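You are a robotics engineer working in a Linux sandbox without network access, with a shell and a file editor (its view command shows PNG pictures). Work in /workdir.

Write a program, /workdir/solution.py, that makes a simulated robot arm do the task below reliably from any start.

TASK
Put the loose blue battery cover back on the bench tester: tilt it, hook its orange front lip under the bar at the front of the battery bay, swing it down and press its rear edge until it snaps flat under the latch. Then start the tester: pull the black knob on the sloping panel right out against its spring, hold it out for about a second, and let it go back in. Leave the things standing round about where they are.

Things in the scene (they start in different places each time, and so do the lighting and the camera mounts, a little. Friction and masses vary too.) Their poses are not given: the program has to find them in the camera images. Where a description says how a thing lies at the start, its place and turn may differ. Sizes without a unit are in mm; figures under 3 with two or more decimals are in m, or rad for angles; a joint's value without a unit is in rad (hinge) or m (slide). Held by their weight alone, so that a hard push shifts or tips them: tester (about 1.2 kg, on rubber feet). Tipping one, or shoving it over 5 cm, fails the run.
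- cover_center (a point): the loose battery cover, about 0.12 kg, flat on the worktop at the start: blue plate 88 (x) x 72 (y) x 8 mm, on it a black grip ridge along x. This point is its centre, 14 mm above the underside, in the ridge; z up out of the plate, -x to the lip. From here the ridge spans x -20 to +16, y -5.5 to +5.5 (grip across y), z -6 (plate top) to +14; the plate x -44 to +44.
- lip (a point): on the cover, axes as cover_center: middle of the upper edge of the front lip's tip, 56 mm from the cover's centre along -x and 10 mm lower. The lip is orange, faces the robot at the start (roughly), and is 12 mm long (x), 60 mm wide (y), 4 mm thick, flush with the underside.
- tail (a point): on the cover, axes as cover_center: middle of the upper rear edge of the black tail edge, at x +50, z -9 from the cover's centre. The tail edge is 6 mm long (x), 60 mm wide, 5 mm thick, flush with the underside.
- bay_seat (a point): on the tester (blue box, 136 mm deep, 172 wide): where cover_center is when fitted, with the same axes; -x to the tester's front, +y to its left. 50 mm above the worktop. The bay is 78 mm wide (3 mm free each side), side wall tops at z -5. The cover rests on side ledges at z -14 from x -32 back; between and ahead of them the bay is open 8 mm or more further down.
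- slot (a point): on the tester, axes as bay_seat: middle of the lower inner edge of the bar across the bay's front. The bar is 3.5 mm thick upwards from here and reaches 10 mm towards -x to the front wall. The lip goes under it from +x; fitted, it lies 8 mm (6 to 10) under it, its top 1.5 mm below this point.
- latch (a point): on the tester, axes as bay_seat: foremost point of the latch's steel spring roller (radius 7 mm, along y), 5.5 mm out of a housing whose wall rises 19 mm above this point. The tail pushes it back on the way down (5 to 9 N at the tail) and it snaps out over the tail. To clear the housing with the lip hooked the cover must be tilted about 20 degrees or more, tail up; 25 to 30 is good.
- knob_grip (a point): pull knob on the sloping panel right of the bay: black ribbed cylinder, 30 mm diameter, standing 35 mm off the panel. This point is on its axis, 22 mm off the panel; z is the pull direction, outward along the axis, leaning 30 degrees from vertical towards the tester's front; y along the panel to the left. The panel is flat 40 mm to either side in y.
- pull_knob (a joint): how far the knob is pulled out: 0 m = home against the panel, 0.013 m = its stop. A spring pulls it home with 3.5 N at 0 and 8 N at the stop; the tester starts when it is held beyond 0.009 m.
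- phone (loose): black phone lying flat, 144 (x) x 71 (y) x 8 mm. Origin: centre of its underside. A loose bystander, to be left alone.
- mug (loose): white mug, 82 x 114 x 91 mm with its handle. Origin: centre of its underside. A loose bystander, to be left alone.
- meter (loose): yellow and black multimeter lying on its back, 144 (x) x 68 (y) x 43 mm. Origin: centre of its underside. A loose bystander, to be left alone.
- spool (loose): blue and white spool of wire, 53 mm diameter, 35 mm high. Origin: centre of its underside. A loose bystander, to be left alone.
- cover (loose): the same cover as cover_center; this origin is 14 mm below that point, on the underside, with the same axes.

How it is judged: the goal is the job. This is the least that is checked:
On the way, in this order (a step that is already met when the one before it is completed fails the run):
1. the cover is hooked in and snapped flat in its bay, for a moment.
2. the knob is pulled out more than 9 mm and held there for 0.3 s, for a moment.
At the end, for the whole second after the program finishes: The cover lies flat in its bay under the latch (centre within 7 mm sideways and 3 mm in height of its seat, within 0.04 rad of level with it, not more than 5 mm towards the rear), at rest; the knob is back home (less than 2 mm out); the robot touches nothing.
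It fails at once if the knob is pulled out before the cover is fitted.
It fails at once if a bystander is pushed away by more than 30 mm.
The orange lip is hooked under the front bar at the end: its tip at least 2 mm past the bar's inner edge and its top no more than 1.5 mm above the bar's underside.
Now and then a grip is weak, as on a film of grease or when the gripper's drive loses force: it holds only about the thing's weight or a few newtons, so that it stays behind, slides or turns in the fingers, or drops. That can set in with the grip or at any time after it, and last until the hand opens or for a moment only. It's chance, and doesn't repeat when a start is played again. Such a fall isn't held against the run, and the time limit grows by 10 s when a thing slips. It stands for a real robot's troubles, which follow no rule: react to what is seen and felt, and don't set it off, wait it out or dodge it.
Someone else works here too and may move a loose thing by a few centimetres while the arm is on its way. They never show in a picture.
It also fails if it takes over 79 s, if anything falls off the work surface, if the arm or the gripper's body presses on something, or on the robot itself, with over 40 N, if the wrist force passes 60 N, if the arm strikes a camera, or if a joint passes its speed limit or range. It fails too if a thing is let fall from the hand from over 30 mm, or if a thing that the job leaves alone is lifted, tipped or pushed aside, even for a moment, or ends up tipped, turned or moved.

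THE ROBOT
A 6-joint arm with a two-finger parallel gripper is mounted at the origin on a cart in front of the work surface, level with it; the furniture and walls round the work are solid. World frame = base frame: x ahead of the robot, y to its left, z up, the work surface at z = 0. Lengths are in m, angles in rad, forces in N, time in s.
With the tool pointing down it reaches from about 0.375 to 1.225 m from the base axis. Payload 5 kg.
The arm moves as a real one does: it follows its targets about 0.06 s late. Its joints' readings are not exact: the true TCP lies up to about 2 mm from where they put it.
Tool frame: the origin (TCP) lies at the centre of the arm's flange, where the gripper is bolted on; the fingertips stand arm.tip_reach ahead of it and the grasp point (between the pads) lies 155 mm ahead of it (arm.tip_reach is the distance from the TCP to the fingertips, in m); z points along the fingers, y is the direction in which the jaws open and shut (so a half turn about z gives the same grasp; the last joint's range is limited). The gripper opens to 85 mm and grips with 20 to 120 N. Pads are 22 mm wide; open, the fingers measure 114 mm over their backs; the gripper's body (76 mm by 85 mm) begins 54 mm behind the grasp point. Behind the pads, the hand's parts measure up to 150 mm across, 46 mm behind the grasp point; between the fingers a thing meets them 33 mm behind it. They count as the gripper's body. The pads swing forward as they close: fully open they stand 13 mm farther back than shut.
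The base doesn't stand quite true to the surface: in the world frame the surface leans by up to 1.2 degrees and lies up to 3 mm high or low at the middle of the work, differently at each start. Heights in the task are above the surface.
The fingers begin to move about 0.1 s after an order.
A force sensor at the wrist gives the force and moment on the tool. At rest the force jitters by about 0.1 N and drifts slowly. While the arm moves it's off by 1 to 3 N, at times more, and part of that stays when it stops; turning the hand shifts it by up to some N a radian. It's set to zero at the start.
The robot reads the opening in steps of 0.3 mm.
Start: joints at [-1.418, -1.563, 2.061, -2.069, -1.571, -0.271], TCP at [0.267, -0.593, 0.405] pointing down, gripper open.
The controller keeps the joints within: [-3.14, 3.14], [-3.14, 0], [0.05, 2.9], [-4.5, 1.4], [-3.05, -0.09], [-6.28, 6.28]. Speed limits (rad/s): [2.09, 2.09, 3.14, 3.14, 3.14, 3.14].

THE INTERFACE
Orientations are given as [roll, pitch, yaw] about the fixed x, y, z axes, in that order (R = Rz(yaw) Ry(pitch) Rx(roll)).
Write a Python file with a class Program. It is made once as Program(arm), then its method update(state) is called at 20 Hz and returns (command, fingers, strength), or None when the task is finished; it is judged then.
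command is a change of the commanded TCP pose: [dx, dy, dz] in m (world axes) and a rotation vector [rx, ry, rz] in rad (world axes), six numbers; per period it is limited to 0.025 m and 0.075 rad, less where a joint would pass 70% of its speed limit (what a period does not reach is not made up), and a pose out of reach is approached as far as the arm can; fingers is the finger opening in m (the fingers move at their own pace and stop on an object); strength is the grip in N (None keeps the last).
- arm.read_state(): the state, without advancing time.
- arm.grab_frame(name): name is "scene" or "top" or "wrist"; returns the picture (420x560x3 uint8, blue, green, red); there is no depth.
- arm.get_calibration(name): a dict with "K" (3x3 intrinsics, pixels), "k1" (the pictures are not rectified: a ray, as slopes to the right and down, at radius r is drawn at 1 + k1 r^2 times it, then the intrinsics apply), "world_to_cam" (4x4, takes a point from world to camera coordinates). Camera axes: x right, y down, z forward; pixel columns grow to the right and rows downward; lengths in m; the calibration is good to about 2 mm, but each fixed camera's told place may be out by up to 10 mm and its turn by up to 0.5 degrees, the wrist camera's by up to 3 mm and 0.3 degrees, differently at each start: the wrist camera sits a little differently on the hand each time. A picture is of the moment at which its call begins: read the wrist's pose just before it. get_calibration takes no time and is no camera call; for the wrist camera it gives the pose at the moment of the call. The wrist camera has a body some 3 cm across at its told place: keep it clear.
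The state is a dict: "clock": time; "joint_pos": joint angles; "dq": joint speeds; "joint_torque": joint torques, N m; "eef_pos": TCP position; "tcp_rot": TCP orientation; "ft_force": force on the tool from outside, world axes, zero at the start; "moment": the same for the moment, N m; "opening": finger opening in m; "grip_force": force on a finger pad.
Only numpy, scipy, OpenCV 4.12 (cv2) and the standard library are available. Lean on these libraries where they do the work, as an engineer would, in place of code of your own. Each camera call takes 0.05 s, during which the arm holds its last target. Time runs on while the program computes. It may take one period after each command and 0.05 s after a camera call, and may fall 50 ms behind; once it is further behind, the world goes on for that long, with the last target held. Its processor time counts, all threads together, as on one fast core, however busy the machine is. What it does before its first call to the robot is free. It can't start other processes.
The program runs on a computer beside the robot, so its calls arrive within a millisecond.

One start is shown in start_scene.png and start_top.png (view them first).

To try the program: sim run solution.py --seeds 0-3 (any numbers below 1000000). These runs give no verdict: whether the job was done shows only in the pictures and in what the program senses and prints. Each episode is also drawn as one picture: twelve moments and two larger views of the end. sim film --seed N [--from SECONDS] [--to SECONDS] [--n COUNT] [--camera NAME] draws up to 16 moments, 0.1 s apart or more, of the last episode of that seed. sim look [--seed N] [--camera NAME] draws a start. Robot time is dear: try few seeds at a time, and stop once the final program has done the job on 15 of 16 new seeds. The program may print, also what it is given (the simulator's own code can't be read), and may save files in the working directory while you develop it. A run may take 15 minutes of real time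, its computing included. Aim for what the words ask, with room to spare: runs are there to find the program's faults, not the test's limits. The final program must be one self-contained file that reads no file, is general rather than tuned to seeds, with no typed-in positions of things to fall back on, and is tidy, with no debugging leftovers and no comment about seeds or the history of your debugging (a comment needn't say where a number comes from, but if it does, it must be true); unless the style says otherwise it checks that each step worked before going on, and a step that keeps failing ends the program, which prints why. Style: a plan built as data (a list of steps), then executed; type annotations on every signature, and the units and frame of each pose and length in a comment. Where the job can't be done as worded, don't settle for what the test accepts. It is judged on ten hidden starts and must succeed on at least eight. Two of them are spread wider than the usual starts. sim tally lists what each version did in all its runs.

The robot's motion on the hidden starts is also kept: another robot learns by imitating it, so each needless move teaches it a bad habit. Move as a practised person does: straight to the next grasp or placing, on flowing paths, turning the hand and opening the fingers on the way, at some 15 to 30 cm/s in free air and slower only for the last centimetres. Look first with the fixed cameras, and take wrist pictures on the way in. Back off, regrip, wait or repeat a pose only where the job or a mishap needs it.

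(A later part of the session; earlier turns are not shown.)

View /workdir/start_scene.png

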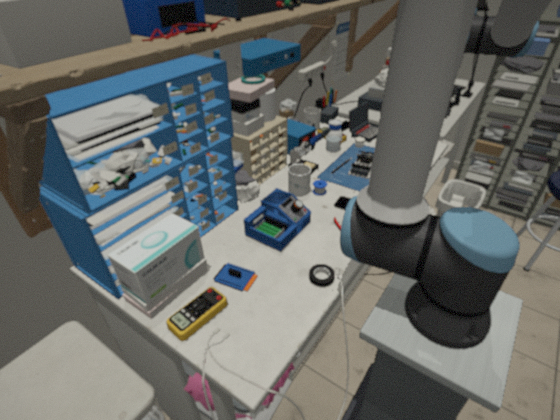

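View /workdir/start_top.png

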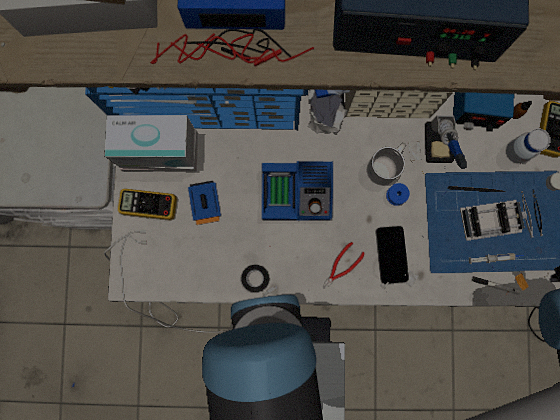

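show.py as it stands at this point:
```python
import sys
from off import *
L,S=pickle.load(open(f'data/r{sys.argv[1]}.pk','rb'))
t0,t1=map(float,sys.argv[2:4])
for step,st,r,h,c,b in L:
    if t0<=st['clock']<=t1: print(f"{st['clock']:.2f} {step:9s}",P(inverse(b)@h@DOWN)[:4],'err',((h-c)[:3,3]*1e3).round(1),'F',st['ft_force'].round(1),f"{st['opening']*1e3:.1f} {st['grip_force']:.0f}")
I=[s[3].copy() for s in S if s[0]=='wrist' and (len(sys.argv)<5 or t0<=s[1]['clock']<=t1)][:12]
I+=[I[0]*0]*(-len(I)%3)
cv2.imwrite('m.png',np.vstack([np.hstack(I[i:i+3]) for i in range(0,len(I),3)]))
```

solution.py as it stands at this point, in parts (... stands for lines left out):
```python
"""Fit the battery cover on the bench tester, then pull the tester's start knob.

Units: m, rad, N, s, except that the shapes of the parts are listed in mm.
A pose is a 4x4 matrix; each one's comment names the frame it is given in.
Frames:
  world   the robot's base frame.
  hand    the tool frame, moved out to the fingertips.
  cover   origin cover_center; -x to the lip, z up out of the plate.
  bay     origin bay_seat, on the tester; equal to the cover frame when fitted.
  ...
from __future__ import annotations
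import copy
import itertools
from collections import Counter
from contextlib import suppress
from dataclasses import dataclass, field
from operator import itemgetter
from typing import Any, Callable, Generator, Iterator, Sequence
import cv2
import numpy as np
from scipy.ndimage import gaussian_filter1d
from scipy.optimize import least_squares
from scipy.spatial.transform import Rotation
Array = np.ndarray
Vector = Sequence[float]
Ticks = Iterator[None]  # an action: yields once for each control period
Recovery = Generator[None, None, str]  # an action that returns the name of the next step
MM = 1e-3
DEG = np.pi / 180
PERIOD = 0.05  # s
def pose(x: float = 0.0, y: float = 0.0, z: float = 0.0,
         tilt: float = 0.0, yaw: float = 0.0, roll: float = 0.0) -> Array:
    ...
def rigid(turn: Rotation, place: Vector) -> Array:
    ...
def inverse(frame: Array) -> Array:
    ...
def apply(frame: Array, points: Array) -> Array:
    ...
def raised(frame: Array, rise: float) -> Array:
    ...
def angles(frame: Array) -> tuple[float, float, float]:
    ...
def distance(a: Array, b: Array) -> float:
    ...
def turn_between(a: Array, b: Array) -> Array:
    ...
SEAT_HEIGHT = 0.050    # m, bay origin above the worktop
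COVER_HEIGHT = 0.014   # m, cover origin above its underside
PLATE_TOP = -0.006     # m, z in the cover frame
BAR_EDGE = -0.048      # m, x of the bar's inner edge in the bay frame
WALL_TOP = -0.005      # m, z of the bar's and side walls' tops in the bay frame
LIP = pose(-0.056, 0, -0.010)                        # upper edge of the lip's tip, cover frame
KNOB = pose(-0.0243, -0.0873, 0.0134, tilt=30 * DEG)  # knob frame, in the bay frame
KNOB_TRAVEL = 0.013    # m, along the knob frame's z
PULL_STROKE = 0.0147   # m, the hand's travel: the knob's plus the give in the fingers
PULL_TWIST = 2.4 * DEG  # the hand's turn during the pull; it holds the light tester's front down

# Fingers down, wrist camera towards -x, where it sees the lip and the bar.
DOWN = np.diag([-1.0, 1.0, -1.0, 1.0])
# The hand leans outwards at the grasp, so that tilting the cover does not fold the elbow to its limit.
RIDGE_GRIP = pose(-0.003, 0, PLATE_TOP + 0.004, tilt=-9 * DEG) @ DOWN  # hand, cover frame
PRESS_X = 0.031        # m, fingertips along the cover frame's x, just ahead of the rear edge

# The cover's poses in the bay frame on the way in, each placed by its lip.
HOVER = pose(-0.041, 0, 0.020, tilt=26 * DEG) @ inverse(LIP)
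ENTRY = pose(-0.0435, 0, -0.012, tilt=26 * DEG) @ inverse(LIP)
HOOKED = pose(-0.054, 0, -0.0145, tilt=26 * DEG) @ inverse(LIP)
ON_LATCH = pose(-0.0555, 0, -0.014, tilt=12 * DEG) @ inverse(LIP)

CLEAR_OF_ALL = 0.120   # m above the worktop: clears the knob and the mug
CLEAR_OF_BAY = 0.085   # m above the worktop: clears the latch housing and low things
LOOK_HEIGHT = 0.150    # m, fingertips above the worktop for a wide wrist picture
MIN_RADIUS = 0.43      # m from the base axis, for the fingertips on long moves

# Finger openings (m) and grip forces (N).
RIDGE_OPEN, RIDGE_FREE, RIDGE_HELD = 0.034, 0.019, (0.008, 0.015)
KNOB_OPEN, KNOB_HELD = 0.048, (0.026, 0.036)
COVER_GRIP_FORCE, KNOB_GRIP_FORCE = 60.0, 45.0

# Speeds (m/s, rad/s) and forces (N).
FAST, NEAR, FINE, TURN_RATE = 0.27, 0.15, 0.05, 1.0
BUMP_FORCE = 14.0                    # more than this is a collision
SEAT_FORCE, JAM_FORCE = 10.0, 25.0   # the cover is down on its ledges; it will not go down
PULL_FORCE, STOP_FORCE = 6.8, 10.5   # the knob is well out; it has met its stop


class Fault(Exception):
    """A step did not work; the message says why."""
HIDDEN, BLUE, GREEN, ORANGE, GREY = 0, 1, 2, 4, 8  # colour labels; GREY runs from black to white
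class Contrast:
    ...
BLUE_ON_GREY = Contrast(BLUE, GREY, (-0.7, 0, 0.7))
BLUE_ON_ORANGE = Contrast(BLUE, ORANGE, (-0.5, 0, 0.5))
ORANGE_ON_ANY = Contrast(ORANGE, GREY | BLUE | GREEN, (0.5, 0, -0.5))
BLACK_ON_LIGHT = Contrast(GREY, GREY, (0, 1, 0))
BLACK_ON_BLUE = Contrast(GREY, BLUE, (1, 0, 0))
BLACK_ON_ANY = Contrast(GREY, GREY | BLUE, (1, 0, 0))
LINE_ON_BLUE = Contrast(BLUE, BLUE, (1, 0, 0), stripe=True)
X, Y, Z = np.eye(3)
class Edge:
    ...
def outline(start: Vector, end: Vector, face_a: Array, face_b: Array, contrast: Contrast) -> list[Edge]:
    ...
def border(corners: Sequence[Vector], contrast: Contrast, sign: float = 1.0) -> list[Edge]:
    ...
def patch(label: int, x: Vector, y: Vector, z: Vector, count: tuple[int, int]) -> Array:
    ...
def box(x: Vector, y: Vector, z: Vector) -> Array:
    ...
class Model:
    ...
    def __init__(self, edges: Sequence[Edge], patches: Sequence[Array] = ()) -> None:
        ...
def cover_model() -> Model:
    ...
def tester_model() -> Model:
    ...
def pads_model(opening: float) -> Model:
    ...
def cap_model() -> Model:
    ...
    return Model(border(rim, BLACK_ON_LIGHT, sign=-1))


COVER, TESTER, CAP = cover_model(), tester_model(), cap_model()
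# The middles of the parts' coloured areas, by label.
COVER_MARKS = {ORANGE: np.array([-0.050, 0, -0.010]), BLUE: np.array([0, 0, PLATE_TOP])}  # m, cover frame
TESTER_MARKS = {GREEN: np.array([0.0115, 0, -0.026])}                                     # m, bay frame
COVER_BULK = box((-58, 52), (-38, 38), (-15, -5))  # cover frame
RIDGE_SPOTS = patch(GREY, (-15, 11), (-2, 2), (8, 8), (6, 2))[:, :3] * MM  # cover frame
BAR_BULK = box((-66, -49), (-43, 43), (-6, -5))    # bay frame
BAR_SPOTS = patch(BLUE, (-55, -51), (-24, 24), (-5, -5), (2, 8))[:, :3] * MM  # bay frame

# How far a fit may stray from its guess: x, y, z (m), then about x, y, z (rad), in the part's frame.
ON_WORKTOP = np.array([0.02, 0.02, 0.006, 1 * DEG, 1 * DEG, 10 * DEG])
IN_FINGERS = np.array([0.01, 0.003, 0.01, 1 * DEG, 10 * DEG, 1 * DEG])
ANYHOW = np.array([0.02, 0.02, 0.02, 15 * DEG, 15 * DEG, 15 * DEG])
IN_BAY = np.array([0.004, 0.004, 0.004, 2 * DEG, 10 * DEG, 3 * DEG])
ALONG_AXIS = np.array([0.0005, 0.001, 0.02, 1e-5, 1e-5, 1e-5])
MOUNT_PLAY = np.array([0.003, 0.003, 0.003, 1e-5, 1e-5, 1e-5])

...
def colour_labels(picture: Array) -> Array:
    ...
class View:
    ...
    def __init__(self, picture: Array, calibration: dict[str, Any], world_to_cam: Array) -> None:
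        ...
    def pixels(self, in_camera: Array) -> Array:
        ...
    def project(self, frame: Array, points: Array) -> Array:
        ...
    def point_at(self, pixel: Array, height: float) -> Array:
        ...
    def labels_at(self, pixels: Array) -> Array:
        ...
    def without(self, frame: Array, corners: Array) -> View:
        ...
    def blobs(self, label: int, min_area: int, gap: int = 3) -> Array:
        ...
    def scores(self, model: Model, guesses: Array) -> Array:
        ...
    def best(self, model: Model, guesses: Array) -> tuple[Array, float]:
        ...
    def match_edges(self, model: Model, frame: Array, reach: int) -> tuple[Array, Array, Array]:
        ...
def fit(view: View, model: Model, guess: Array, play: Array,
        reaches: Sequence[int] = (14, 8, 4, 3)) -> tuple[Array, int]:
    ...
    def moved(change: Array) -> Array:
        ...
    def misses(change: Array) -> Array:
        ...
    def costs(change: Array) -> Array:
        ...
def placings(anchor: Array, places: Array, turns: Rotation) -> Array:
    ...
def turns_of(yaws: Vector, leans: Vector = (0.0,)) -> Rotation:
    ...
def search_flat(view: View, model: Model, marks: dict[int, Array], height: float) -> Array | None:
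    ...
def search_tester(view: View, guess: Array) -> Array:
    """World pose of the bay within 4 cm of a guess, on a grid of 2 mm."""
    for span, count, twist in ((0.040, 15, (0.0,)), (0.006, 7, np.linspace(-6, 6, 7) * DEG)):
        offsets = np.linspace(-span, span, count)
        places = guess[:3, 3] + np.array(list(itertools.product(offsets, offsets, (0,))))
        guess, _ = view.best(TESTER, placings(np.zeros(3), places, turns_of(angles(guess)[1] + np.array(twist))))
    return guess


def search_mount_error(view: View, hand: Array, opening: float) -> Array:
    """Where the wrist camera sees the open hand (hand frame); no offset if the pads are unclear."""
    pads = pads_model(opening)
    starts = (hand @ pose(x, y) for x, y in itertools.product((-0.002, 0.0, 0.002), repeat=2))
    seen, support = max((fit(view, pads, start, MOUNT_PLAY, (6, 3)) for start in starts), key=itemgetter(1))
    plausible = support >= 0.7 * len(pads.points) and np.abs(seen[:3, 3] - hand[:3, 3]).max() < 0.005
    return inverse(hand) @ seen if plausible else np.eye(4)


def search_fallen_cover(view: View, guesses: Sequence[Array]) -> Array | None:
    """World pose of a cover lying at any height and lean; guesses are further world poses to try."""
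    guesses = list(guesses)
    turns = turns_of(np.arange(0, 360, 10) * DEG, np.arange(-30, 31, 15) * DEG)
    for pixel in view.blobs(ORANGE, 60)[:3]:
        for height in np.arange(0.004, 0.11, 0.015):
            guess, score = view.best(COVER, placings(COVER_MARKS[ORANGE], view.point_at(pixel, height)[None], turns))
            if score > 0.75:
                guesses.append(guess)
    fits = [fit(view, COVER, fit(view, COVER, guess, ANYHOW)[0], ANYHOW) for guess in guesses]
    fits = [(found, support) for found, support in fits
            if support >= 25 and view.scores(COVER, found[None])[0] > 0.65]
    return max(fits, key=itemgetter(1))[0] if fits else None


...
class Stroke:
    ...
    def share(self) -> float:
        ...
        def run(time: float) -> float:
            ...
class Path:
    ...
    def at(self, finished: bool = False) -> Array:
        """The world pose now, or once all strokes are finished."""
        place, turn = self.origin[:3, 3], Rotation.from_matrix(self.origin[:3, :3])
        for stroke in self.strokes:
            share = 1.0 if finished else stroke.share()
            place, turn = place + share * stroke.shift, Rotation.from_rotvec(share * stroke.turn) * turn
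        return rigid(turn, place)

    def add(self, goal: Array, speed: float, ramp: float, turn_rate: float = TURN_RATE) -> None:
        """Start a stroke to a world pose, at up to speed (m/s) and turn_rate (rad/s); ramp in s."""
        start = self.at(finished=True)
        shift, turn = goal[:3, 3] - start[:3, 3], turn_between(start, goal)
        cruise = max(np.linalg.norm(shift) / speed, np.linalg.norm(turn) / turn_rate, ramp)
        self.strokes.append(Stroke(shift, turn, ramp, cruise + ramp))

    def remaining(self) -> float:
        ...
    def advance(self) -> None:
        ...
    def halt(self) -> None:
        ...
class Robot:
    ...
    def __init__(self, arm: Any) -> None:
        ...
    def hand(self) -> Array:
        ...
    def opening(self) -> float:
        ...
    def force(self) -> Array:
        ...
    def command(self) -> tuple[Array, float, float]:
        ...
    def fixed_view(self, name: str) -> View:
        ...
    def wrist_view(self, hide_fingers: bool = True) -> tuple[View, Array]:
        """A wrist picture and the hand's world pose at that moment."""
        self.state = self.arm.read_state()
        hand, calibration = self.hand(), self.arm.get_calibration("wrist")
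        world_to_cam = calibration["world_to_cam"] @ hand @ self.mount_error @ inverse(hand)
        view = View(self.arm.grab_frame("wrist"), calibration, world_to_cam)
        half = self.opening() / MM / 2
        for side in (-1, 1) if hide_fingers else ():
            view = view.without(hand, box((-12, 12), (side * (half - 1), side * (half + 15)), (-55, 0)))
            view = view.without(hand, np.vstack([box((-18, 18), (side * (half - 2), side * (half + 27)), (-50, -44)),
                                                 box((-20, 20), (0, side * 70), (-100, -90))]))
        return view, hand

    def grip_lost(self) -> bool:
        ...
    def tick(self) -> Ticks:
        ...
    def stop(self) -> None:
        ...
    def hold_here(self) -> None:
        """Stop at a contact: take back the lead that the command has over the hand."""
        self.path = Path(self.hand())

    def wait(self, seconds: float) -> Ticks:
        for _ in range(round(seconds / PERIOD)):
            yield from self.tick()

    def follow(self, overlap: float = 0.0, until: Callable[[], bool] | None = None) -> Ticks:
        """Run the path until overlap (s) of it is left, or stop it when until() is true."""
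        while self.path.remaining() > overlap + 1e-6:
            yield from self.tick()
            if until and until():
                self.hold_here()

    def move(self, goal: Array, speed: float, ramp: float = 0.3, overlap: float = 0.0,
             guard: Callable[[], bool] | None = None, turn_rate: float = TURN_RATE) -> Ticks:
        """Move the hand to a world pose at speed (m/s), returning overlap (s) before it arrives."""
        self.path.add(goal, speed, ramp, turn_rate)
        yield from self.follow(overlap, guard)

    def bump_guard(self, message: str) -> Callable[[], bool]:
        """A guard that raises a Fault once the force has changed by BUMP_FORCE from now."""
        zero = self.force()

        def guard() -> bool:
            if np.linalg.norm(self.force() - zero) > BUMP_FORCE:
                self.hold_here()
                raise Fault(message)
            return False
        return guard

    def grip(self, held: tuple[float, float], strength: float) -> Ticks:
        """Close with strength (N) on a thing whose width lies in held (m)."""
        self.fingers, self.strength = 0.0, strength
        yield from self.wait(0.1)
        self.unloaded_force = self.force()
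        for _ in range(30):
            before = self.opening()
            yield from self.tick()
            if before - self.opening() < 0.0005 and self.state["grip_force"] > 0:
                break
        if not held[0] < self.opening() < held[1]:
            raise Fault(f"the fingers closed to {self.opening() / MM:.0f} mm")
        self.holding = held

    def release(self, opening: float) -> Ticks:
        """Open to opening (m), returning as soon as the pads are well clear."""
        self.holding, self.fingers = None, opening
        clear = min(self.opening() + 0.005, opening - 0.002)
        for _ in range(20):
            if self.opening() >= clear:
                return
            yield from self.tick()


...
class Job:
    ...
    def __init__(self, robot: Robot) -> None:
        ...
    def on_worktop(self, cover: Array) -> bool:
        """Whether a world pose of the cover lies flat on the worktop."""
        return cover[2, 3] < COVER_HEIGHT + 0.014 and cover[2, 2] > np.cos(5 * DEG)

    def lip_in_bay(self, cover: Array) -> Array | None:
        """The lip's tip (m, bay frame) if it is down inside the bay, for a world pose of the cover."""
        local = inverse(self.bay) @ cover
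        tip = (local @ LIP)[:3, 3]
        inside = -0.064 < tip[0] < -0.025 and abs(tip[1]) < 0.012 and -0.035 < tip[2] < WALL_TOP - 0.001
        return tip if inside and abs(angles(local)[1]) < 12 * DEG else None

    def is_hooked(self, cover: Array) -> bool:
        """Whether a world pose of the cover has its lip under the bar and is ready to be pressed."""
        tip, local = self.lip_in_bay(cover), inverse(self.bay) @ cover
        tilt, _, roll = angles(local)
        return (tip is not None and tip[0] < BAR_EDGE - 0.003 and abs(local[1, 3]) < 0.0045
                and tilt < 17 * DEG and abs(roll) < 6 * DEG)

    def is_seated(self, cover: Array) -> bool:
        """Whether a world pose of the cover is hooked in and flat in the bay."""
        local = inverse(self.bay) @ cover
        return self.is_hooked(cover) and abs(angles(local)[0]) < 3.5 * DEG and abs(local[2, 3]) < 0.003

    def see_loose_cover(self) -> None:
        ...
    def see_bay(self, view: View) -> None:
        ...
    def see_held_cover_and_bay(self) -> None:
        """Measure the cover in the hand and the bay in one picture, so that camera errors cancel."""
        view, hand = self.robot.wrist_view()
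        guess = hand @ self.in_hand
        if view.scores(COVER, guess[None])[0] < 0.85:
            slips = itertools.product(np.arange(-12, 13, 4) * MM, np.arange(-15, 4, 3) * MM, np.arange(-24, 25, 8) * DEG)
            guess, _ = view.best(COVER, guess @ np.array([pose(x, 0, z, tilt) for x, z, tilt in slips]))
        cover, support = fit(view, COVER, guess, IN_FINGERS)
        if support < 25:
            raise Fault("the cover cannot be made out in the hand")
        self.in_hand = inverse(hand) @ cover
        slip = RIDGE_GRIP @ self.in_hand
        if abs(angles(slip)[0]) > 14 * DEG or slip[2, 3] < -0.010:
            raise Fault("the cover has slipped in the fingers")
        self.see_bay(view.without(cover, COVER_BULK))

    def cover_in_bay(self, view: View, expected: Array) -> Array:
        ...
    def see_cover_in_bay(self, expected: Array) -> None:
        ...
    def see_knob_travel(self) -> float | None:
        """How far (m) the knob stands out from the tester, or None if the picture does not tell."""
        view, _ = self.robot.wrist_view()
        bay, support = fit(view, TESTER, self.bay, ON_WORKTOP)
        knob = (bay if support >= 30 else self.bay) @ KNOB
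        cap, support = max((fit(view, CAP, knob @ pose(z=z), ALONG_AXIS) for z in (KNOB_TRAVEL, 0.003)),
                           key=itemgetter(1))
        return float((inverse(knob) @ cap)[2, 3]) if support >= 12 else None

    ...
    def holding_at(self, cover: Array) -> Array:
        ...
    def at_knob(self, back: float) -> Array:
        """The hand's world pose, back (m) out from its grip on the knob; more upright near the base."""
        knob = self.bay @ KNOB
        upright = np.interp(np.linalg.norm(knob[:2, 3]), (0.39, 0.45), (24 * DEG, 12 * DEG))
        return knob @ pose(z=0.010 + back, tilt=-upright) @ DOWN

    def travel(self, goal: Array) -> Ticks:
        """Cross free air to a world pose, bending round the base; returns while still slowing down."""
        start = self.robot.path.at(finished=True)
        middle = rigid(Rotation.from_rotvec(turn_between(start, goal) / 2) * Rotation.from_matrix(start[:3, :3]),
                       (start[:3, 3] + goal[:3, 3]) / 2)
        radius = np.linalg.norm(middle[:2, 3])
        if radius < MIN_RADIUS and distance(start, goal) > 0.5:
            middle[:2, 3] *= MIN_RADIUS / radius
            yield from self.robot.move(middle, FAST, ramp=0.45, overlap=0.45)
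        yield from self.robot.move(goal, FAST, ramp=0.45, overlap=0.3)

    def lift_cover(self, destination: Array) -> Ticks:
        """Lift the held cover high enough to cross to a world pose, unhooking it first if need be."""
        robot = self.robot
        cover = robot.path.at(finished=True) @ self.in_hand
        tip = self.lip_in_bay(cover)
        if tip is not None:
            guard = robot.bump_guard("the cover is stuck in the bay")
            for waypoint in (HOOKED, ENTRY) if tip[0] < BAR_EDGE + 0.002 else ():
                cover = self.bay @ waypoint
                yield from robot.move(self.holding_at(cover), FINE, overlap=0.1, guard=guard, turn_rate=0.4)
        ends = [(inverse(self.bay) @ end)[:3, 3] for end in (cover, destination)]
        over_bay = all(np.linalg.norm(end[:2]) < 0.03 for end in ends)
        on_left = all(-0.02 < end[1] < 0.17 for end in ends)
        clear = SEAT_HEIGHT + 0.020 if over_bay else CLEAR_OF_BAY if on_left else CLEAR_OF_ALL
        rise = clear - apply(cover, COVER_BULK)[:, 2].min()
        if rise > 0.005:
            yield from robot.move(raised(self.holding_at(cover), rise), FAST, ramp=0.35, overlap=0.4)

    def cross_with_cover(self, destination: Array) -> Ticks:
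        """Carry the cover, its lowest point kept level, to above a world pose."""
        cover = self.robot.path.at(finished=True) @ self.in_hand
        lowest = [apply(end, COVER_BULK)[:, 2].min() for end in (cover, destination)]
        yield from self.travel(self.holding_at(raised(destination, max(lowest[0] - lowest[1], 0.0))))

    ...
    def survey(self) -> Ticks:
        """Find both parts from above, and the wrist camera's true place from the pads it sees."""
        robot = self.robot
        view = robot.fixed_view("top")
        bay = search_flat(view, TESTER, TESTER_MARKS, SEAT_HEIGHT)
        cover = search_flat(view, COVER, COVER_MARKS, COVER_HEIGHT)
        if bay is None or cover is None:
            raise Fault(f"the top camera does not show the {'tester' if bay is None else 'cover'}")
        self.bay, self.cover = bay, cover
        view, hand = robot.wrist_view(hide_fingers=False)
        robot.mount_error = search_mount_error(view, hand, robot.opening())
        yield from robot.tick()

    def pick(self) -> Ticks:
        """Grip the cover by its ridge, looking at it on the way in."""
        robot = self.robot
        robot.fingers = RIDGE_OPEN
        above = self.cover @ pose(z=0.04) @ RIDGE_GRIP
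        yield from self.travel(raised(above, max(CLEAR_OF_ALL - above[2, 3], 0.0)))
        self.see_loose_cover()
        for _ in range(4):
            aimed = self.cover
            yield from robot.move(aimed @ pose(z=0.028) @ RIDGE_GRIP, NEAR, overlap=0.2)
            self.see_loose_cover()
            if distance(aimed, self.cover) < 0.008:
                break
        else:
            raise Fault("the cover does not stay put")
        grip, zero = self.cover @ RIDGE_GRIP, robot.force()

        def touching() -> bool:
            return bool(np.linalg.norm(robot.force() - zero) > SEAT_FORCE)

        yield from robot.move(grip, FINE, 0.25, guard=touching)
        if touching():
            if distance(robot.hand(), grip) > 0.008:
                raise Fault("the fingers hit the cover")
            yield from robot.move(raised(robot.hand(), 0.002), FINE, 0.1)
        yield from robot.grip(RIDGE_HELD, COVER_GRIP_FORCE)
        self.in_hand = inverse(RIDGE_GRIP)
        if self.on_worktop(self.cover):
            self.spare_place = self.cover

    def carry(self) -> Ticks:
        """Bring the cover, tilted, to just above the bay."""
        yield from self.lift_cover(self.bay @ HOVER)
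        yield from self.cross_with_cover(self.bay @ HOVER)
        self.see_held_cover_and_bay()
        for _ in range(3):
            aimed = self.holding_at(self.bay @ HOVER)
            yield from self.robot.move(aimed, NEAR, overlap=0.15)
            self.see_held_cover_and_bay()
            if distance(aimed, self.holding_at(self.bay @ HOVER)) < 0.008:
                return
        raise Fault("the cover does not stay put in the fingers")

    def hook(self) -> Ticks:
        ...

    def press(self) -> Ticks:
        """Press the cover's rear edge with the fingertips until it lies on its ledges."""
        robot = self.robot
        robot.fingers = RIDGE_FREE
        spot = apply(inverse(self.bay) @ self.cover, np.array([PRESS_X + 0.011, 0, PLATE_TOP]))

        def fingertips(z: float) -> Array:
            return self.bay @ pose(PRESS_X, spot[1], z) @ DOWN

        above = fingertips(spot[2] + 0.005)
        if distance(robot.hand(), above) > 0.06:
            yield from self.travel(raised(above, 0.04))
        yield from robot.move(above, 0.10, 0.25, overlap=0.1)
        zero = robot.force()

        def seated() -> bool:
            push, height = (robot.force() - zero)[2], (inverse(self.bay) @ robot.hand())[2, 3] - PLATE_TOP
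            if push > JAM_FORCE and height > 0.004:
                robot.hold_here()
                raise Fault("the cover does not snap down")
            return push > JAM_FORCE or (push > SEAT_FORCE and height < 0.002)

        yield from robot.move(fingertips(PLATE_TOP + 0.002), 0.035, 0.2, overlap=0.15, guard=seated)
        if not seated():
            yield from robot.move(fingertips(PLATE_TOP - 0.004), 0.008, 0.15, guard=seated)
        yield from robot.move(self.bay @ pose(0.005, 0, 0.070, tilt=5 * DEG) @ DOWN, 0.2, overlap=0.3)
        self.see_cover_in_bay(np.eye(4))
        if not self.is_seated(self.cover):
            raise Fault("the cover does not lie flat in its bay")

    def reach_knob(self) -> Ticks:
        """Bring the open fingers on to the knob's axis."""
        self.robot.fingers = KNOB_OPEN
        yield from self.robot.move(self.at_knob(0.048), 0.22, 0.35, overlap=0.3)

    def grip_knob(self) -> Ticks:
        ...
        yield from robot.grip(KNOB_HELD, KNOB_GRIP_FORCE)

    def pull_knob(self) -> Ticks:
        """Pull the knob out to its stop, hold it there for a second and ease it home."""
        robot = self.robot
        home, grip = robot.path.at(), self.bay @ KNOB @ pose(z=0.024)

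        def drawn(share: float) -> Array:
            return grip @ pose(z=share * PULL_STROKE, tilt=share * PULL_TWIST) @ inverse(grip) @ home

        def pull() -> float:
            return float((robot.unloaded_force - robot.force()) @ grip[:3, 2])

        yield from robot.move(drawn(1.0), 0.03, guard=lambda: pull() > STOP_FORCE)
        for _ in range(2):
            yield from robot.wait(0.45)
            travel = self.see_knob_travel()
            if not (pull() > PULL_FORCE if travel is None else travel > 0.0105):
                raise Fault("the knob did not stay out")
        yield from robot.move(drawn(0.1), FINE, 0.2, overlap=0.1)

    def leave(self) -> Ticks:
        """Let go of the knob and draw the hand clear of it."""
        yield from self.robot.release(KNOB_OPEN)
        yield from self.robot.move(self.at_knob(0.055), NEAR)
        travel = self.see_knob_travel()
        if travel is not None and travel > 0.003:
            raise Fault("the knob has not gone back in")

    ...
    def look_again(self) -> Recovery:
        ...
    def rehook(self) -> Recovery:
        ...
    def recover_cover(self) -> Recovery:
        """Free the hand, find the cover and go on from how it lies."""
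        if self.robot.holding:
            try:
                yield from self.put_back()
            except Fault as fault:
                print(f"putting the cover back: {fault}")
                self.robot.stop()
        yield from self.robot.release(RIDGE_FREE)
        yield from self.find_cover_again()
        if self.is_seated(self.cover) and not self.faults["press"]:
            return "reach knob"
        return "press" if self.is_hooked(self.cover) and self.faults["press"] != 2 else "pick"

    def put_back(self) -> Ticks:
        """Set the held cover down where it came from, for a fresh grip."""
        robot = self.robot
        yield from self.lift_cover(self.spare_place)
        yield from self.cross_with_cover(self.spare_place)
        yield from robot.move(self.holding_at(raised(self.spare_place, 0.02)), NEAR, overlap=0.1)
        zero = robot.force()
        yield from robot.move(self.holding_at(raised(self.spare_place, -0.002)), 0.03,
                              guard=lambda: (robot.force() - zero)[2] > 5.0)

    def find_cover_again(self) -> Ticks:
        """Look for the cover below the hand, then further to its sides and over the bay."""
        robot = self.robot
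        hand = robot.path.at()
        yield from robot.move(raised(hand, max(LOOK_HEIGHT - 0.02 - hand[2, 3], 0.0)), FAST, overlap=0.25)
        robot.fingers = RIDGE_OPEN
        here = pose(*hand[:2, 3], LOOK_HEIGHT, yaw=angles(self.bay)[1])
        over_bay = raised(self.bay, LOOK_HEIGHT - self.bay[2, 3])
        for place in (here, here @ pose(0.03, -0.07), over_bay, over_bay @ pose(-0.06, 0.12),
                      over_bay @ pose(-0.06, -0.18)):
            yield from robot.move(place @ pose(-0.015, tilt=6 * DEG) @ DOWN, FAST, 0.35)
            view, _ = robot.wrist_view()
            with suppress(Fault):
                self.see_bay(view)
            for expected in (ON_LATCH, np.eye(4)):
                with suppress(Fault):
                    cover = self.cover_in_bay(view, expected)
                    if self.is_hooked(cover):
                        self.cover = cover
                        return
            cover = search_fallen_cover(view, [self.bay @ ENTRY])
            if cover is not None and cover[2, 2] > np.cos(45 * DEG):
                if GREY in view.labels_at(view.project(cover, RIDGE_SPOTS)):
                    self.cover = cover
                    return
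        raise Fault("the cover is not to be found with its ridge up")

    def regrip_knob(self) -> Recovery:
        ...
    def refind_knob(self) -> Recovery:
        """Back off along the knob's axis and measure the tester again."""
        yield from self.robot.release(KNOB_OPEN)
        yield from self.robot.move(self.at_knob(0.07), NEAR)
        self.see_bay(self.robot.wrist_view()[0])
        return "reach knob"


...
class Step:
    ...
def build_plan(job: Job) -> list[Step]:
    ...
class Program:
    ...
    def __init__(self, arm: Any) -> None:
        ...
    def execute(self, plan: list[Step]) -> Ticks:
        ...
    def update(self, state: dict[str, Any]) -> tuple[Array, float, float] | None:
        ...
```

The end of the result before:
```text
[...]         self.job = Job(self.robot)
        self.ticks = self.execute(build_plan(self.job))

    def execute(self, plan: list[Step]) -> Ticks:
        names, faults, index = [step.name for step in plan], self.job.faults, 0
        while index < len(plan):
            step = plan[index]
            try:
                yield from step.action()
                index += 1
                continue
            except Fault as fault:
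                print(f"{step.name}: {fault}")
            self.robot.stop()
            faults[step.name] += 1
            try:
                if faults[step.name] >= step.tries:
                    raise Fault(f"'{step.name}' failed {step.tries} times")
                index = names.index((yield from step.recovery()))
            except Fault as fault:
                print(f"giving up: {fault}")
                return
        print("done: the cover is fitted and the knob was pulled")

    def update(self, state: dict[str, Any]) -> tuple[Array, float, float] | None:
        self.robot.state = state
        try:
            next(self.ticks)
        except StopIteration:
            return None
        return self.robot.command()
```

```bash
cd /workdir; python3 show.py 90b5 4.9 14 x | tail -1
```

View /workdir/m.png

```text
11.68 carry     [ -74.17 -176.35   97.8     6.94] err [ 0.  -0.1  0.1] F [1.4 0.  0.1] 34.1 0
```

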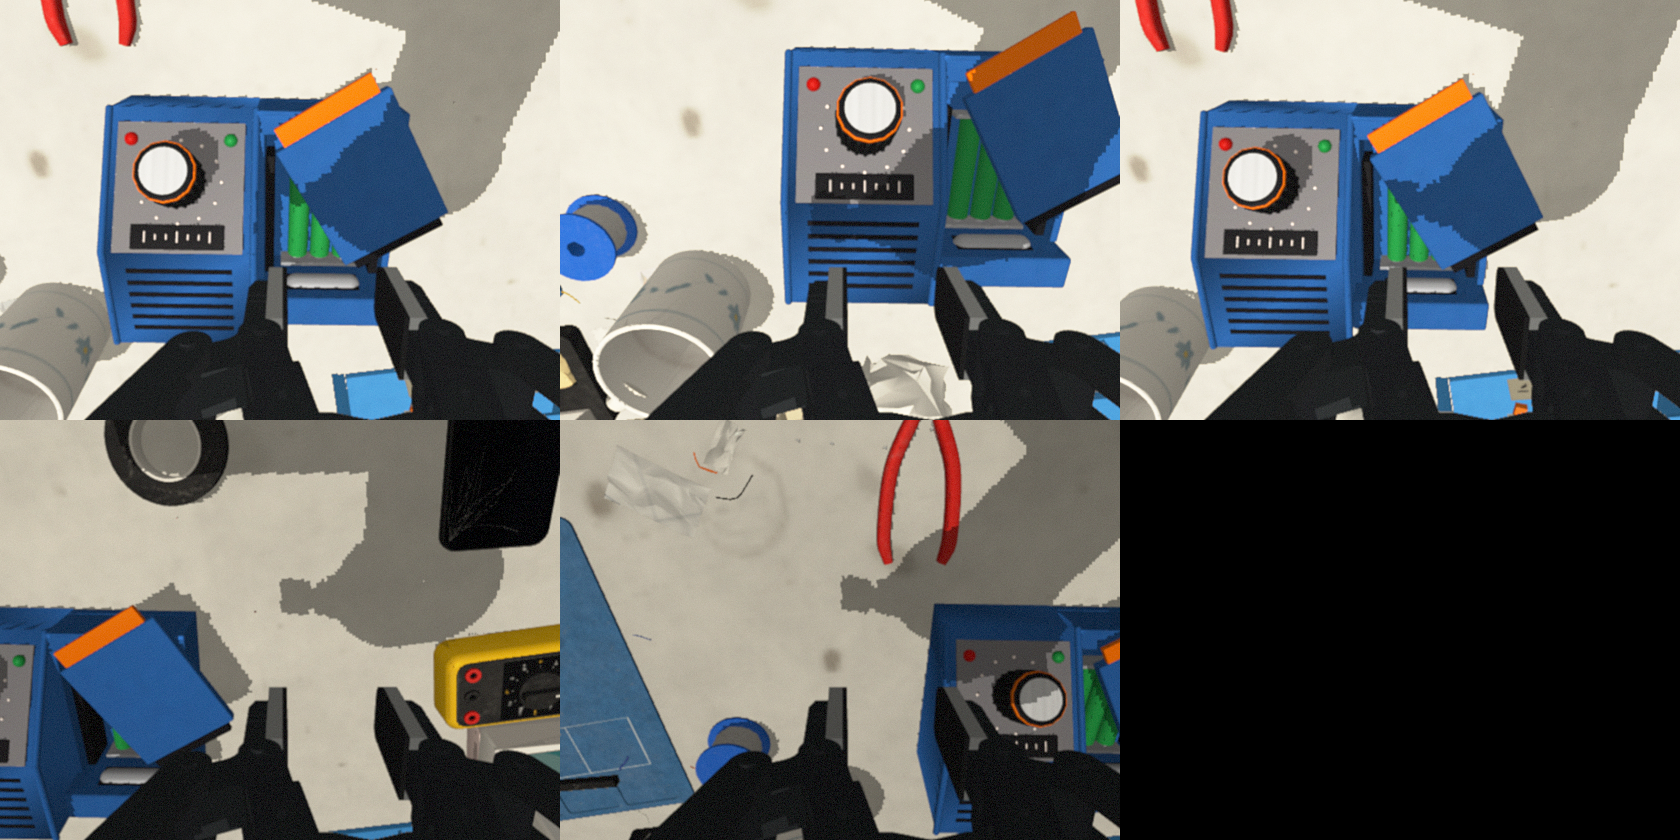

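```bash
cd /workdir; python3 - <<'E'
s=open('solution.py').read()
def R(a,b):
    global s
    assert s.count(a)==1,a
    s=s.replace(a,b)
R("        self.bay, self.cover = bay, cover\n","        self.bay, self.cover, self.spare_place = bay, cover, cover\n")
R('if self.is_seated(self.cover) and not self.faults["press"]:','if self.is_seated(self.cover):')
R('''        return "press" if self.is_hooked(self.cover) and self.faults["press"] != 2 else "pick"''',
'''        worth_pressing = self.is_hooked(self.cover) and self.faults["press"] != 2  # two misses: hook it afresh
        return "press" if worth_pressing else "pick"''')
# constants
R('''PRESS_X = 0.031        # m, fingertips along the cover frame's x, just ahead of the rear edge
''','''RIDGE_LOOK = pose(z=0.028) @ RIDGE_GRIP  # hand, cover frame: last look before the fingers reach the ridge
PRESS_X = 0.031        # m, fingertips along the cover frame's x, just ahead of the rear edge
PAD_HALF = 0.011       # m, half a pad's width along the hand frame's x
AFTER_PRESS = pose(0.005, 0, 0.070, tilt=5 * DEG) @ DOWN  # hand, bay frame: above the knob's height
KNOB_TIPS = 0.010      # m, z of the gripping fingertips in the knob frame
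KNOB_CLEAR = 0.050     # m further along that z, where the fingertips are clear of the knob
KNOB_OUT, KNOB_HOME = 0.0105, 0.003  # m of knob travel: surely out, and surely back in
''')
R("MIN_RADIUS = ","AIM_TOLERANCE = 0.008  # m, world: a larger correction is made before the last move down\nMIN_RADIUS = ")
R("aimed @ pose(z=0.028) @ RIDGE_GRIP","aimed @ RIDGE_LOOK")
R("self.cover @ pose(z=0.04) @ RIDGE_GRIP","self.cover @ RIDGE_LOOK  # hand, world frame")
R("if distance(aimed, self.cover) < 0.008:","if distance(aimed, self.cover) < AIM_TOLERANCE:")
R("@ HOVER)) < 0.008:","@ HOVER)) < AIM_TOLERANCE:")
R("PRESS_X + 0.011, 0, PLATE_TOP]))","PRESS_X + PAD_HALF, 0, PLATE_TOP]))  # m, bay frame")
R("self.bay @ pose(0.005, 0, 0.070, tilt=5 * DEG) @ DOWN, 0.2","self.bay @ AFTER_PRESS, 0.2")
R("pose(z=0.010 + back","pose(z=KNOB_TIPS + back")
R("(24 * DEG, 12 * DEG))","(24 * DEG, 12 * DEG))  # m from the base")
R("at_knob(0.048)","at_knob(KNOB_CLEAR)");R("at_knob(0.055)","at_knob(KNOB_CLEAR)");R("at_knob(0.07)","at_knob(1.5 * KNOB_CLEAR)")
R("travel > 0.0105","travel > KNOB_OUT");R("travel > 0.003","travel > KNOB_HOME");R("(KNOB_TRAVEL, 0.003)","(KNOB_TRAVEL, KNOB_HOME)")
R("        home, grip = robot.path.at(), self.bay @ KNOB @ pose(z=0.024)\n","        home = robot.path.at()  # hand, world frame\n        grip = self.bay @ KNOB @ pose(z=0.024)  # world frame: 0.024 m up the knob, amid the pads\n")
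R("        def drawn(share: float) -> Array:\n","        def drawn(share: float) -> Array:\n            \"\"\"The hand's world pose at a share of the pull.\"\"\"\n")
R('''        def pull() -> float:
            return float((robot.unloaded_force - robot.force()) @ grip[:3, 2])
''','''        def pull() -> float:
            """Force (N) along the knob's axis."""
            return float((robot.unloaded_force - robot.force()) @ grip[:3, 2])

        def at_stop() -> bool:
            return pull() > STOP_FORCE
''');R("guard=lambda: pull() > STOP_FORCE","guard=at_stop")
R('''    def bump_guard(''','''    def contact_sensor(self, limit: float) -> Callable[[], bool]:
        """A test of whether the force has changed by limit (N) from now."""
        zero = self.force()

        def touching() -> bool:
            return bool(np.linalg.norm(self.force() - zero) > limit)
        return touching

    def bump_guard(''')
R('''        zero = self.force()

        def guard() -> bool:
            if np.linalg.norm(self.force() - zero) > BUMP_FORCE:''','''        touching = self.contact_sensor(BUMP_FORCE)

        def guard() -> bool:
            if touching():''')
R('''        grip, zero = self.cover @ RIDGE_GRIP, robot.force()

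        def touching() -> bool:
            return bool(np.linalg.norm(robot.force() - zero) > SEAT_FORCE)

''','''        grip, touching = self.cover @ RIDGE_GRIP, robot.contact_sensor(TOUCH_FORCE)
''')
R("        if touching():\n            if distance(robot.hand(), grip) > 0.008:","        if touching():  # fingertips on the plate: up by 0.002 m; on anything higher: a fault\n            if distance(robot.hand(), grip) > AIM_TOLERANCE:")
R('''        yield from robot.move(self.holding_at(raised(self.spare_place, 0.02)), NEAR, overlap=0.1)
        zero = robot.force()
        yield from robot.move(self.holding_at(raised(self.spare_place, -0.002)), 0.03,
                              guard=lambda: (robot.force() - zero)[2] > 5.0)''','''        above, down = (self.holding_at(raised(self.spare_place, rise)) for rise in (0.02, -0.002))  # m, world
        yield from robot.move(above, NEAR, overlap=0.1)
        yield from robot.move(down, 0.03, guard=robot.contact_sensor(TOUCH_FORCE))''')
R("BUMP_FORCE = 14.0                    # more than this is a collision","TOUCH_FORCE, BUMP_FORCE = 8.0, 14.0  # a light contact; a collision")
R('''            slips = itertools.product(np.arange(-12, 13, 4) * MM, np.arange(-15, 4, 3) * MM, np.arange(-24, 25, 8) * DEG)
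            guess, _ = view.best(COVER, guess @ np.array([pose(x, 0, z, tilt) for x, z, tilt in slips]))
''','''            guess, _ = view.best(COVER, guess @ SLIPS)
''')
R("\n# How far a fit may stray","""# Ways in which the cover may have slid (mm) and turned (degrees) between the pads, cover frame.
SLIPS = np.array([pose(x * MM, 0, z * MM, tilt * DEG)
                  for x in range(-12, 13, 4) for z in range(-15, 4, 3) for tilt in range(-24, 25, 8)])

# How far a fit may stray""")
R("slip = RIDGE_GRIP @ self.in_hand\n","slip = RIDGE_GRIP @ self.in_hand  # m and rad, from where the cover was gripped\n")
R("        local = inverse(self.bay) @ cover\n        tip = (local","        local = inverse(self.bay) @ cover  # bay frame; the bounds below are in m\n        tip = (local")
R("tip, local = self.lip_in_bay(cover), inverse(self.bay) @ cover\n","tip, local = self.lip_in_bay(cover), inverse(self.bay) @ cover  # m, bay frame\n")
R("        local = inverse(self.bay) @ cover\n        return self.is_hooked","        local = inverse(self.bay) @ cover  # m, bay frame\n        return self.is_hooked")
R("cover[2, 2] > np.cos(5 * DEG)","cover[2, 2] > np.cos(5 * DEG)  # m, world z")
R("and distance(start, goal) > 0.5:","and distance(start, goal) > 0.5:  # m")
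R("        cover = robot.path.at(finished=True) @ self.in_hand\n        tip = self.lip_in_bay(cover)\n","        cover = robot.path.at(finished=True) @ self.in_hand  # world frame\n        tip = self.lip_in_bay(cover)  # m, bay frame\n")
R("for end in (cover, destination)]\n        over_bay","for end in (cover, destination)]  # m, bay frame\n        over_bay")
R("COVER_BULK)[:, 2].min()\n        if rise","COVER_BULK)[:, 2].min()  # m, world z\n        if rise")
R("        cover = self.robot.path.at(finished=True) @ self.in_hand\n        lowest = [apply(end, COVER_BULK)[:, 2].min() for end in (cover, destination)]","        cover = self.robot.path.at(finished=True) @ self.in_hand  # world frame\n        lowest = [apply(end, COVER_BULK)[:, 2].min() for end in (cover, destination)]  # m, world z")
R("        def fingertips(z: float) -> Array:\n","        def fingertips(z: float) -> Array:\n            \"\"\"The hand's world pose over the rear edge, at a z (m) in the bay frame.\"\"\"\n")
R("distance(robot.hand(), above) > 0.06:","distance(robot.hand(), above) > 0.06:  # m: coming from afar, after a mishap")
R('''            push, height = (robot.force() - zero)[2], (inverse(self.bay) @ robot.hand())[2, 3] - PLATE_TOP
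''','''            push = (robot.force() - zero)[2]  # N
            height = (inverse(self.bay) @ robot.hand())[2, 3] - PLATE_TOP  # m above a seated cover's plate
''')
R('''        hand = robot.path.at()
        yield from robot.move(raised(hand''','''        hand = robot.path.at()  # this and the places to look from: world frame, offsets in m
        yield from robot.move(raised(hand''')
R('''            if cover is not None and cover[2, 2] > np.cos(45 * DEG):
                if GREY in view.labels_at(view.project(cover, RIDGE_SPOTS)):
                    self.cover = cover
                    return''','''            if (cover is not None and cover[2, 2] > np.cos(45 * DEG)
                    and GREY in view.labels_at(view.project(cover, RIDGE_SPOTS))):
                self.cover = cover
                return''')
R("        half = self.opening() / MM / 2\n","        half = self.opening() / MM / 2  # mm; the boxes enclose a finger and its links, hand frame\n")
R("for x, y in itertools.product((-0.002, 0.0, 0.002), repeat=2))","for x, y in itertools.product((-0.002, 0.0, 0.002), repeat=2))  # m")
R("(0.006, 7, np.linspace(-6, 6, 7) * DEG)):","(0.006, 7, np.linspace(-6, 6, 7) * DEG)):  # span in m")
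R("np.arange(0.004, 0.11, 0.015):","np.arange(0.004, 0.11, 0.015):  # m, world z of the lip")
R("            before = self.opening()\n","            before = self.opening()  # m\n")
R("opening - 0.002)\n","opening - 0.002)  # m\n")
R("(8, 8), (6, 2))[:, :3] * MM  # cover frame","(8, 8), (6, 2))[:, :3] * MM  # m, cover frame")
R("(2, 8))[:, :3] * MM  # bay frame","(2, 8))[:, :3] * MM  # m, bay frame")
R("(-15, -5))  # cover frame","(-15, -5))  # m, cover frame");R("(-6, -5))    # bay frame","(-6, -5))    # m, bay frame")
R('''"""Run the path until overlap (s) of it is left, or stop it when until() is true."""''','''XX''')
a=s.index("    def follow(");b=s.index("    def move(")
s=s[:a]+s[b:]
R('''        """Move the hand to a world pose at speed (m/s), returning overlap (s) before it arrives."""
        self.path.add(goal, speed, ramp, turn_rate)
        yield from self.follow(overlap, guard)
''','''        """Move the hand to a world pose at speed (m/s); return overlap (s) early, or stop at the guard."""
        self.path.add(goal, speed, ramp, turn_rate)
        while self.path.remaining() > overlap + 1e-6:
            yield from self.tick()
            if guard and guard():
                self.hold_here()
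''')
R("ramp: float, turn_rate: float = TURN_RATE)","ramp: float, turn_rate: float)")
R("Units: m, rad, N, s, except that the shapes of the parts are listed in mm.","Units: m, rad, N, s, m/s, except that the shapes of the parts are listed in mm.")
open('solution.py','w').write(s)
E
awk 'length>120{print FILENAME": "FNR}' solution.py; grep -n lambda solution.py; python3 -m pyflakes solution.py 2>&1 | head; wc -l solution.py
cat > inj2.txt <<'E'
_t=Robot.tick
def tick(r):
    yield from _t(r)
    s=CUR[0];F=s.job.faults
    if s.step=='hook' and r.holding and r.state['clock']>s.t0+(1.3,.5,99)[min(F['hook'],2)] and (F['hook'],0) not in DONE:
        DONE.add((F['hook'],0));s.step='rec';raise Fault('injected')
    if s.step=='press' and F['press']<2 and r.state['clock']>s.t0+.3: s.step='rec';raise Fault('injected')
DONE=set();Robot.tick=tick
E
cat solution.py harness.txt inj2.txt > dev.py; sim run dev.py --seeds 6
```

```text
1103 solution.py
seed 6: ran (40.63 s, 0.28 s of it while the program computed)
  peaks (forces smoothed over 0.04 s; joint_speed as a share of its limit): {'wrist_N': 13.34, 'joint_speed': 0.45}
  printed:
    mount [ 0.   1.2 -2.1] id 4fb8 cover [512.7 165.3  14.   -0.  -27.    0. ] bay [553.9 -41.4  50.   -0.   -3.    0. ]
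    3.30 loose_cove [514.6 166.3  14.6   1.1 -28.   -0.8] [56, 18, 156] 0.034
    4.00 loose_cove [514.  166.2  15.7   0.6 -27.9  -0.3] [103] 0.027
    6.55 held_cover [-0.2  0.1  0.  -1.  -0.1 -0.6] [553.8 -40.1  51.4  -0.7  -4.1  -0.9] [83, 268] 0.045
    7.15 held_cover [-0.1  0.3 -0.1 -2.2  0.1 -1. ] [553.4 -39.5  51.5  -0.7  -4.   -0.8] [82, 249] 0.038
    hook: injected
    10.40 held_cover [-0.1  0.3  0.2 -2.   0.1 -1.4] [553.4 -39.5  51.5  -0.8  -4.1  -0.8] [82, 248] 0.041
    10.90 held_cover [-0.1  0.3  0.3 -2.1  0.  -1.6] [553.4 -39.5  51.5  -0.8  -4.1  -0.7] [81, 246] 0.040
    hook: injected
    16.88 loose_cove [515.  165.4  14.7   0.8 -27.8  -0.7] [100, 140, 157] 0.024
    17.58 loose_cove [514.4 166.1  15.8   0.6 -27.6  -0.3] [104] 0.020
    20.13 held_cover [-0.1  0.1 -0.2 -1.  -0.1 -0.5] [553.8 -40.1  51.4  -0.7  -4.1  -0.9] [82, 269] 0.040
    20.73 held_cover [-0.1  0.2 -0.2 -2.1  0.1 -0.9] [553.4 -39.5  51.5  -0.7  -4.   -0.7] [82, 249] 0.041
    22.68 cover_in_b [-3.7 -0.2  6.3 11.4 -0.1 -1.5] [-56.6  -0.3 -14.5] [553.6 -39.1  51.9  -0.8  -3.9  -0.7] [167, 54] 0.035
    press: injected
    press: injected
    26.13 loose_cove [550.  -39.6  56.1   8.9  -3.7  -1.1] [270, 94, 83] 0.020
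    26.58 loose_cove [549.8 -39.2  56.7   9.3  -3.6  -2.1] [51] 0.020
    30.13 held_cover [-3.2  0.2 -3.1 -4.7  0.  -0.3] [553.5 -39.5  51.6  -0.7  -4.   -0.8] [80, 243] 0.037
    30.63 held_cover [-3.2  0.2 -3.1 -5.4  0.  -0.6] [553.3 -39.4  51.5  -0.7  -4.1  -0.7] [81, 252] 0.035
    32.58 cover_in_b [-3.2 -0.1  6.6 11.8  0.1 -1.5] [-55.9  -0.4 -14.6] [553.5 -39.1  51.9  -0.8  -3.9  -0.6] [180, 37] 0.035
    34.58 cover_in_b [-1.6 -0.2 -0.   0.8 -0.2 -0.8] [-57.5  -0.1 -10.8] [553.6 -39.4  51.9  -0.6  -3.8  -0.7] [247, 105] 0.033
    37.53 knob_trave 0.013348174858811651 [118, 20, 20] 0.038
    38.03 knob_trave 0.01335711909486964 [118, 20, 20] 0.041
    39.28 knob_trave 0.00046505174634384194 [200, 40, 40] 0.041
    done: the cover is fitted and the knob was pulled
seed 6 drawn, picture: /workdir/pics/film_21_6.png
1 run
```

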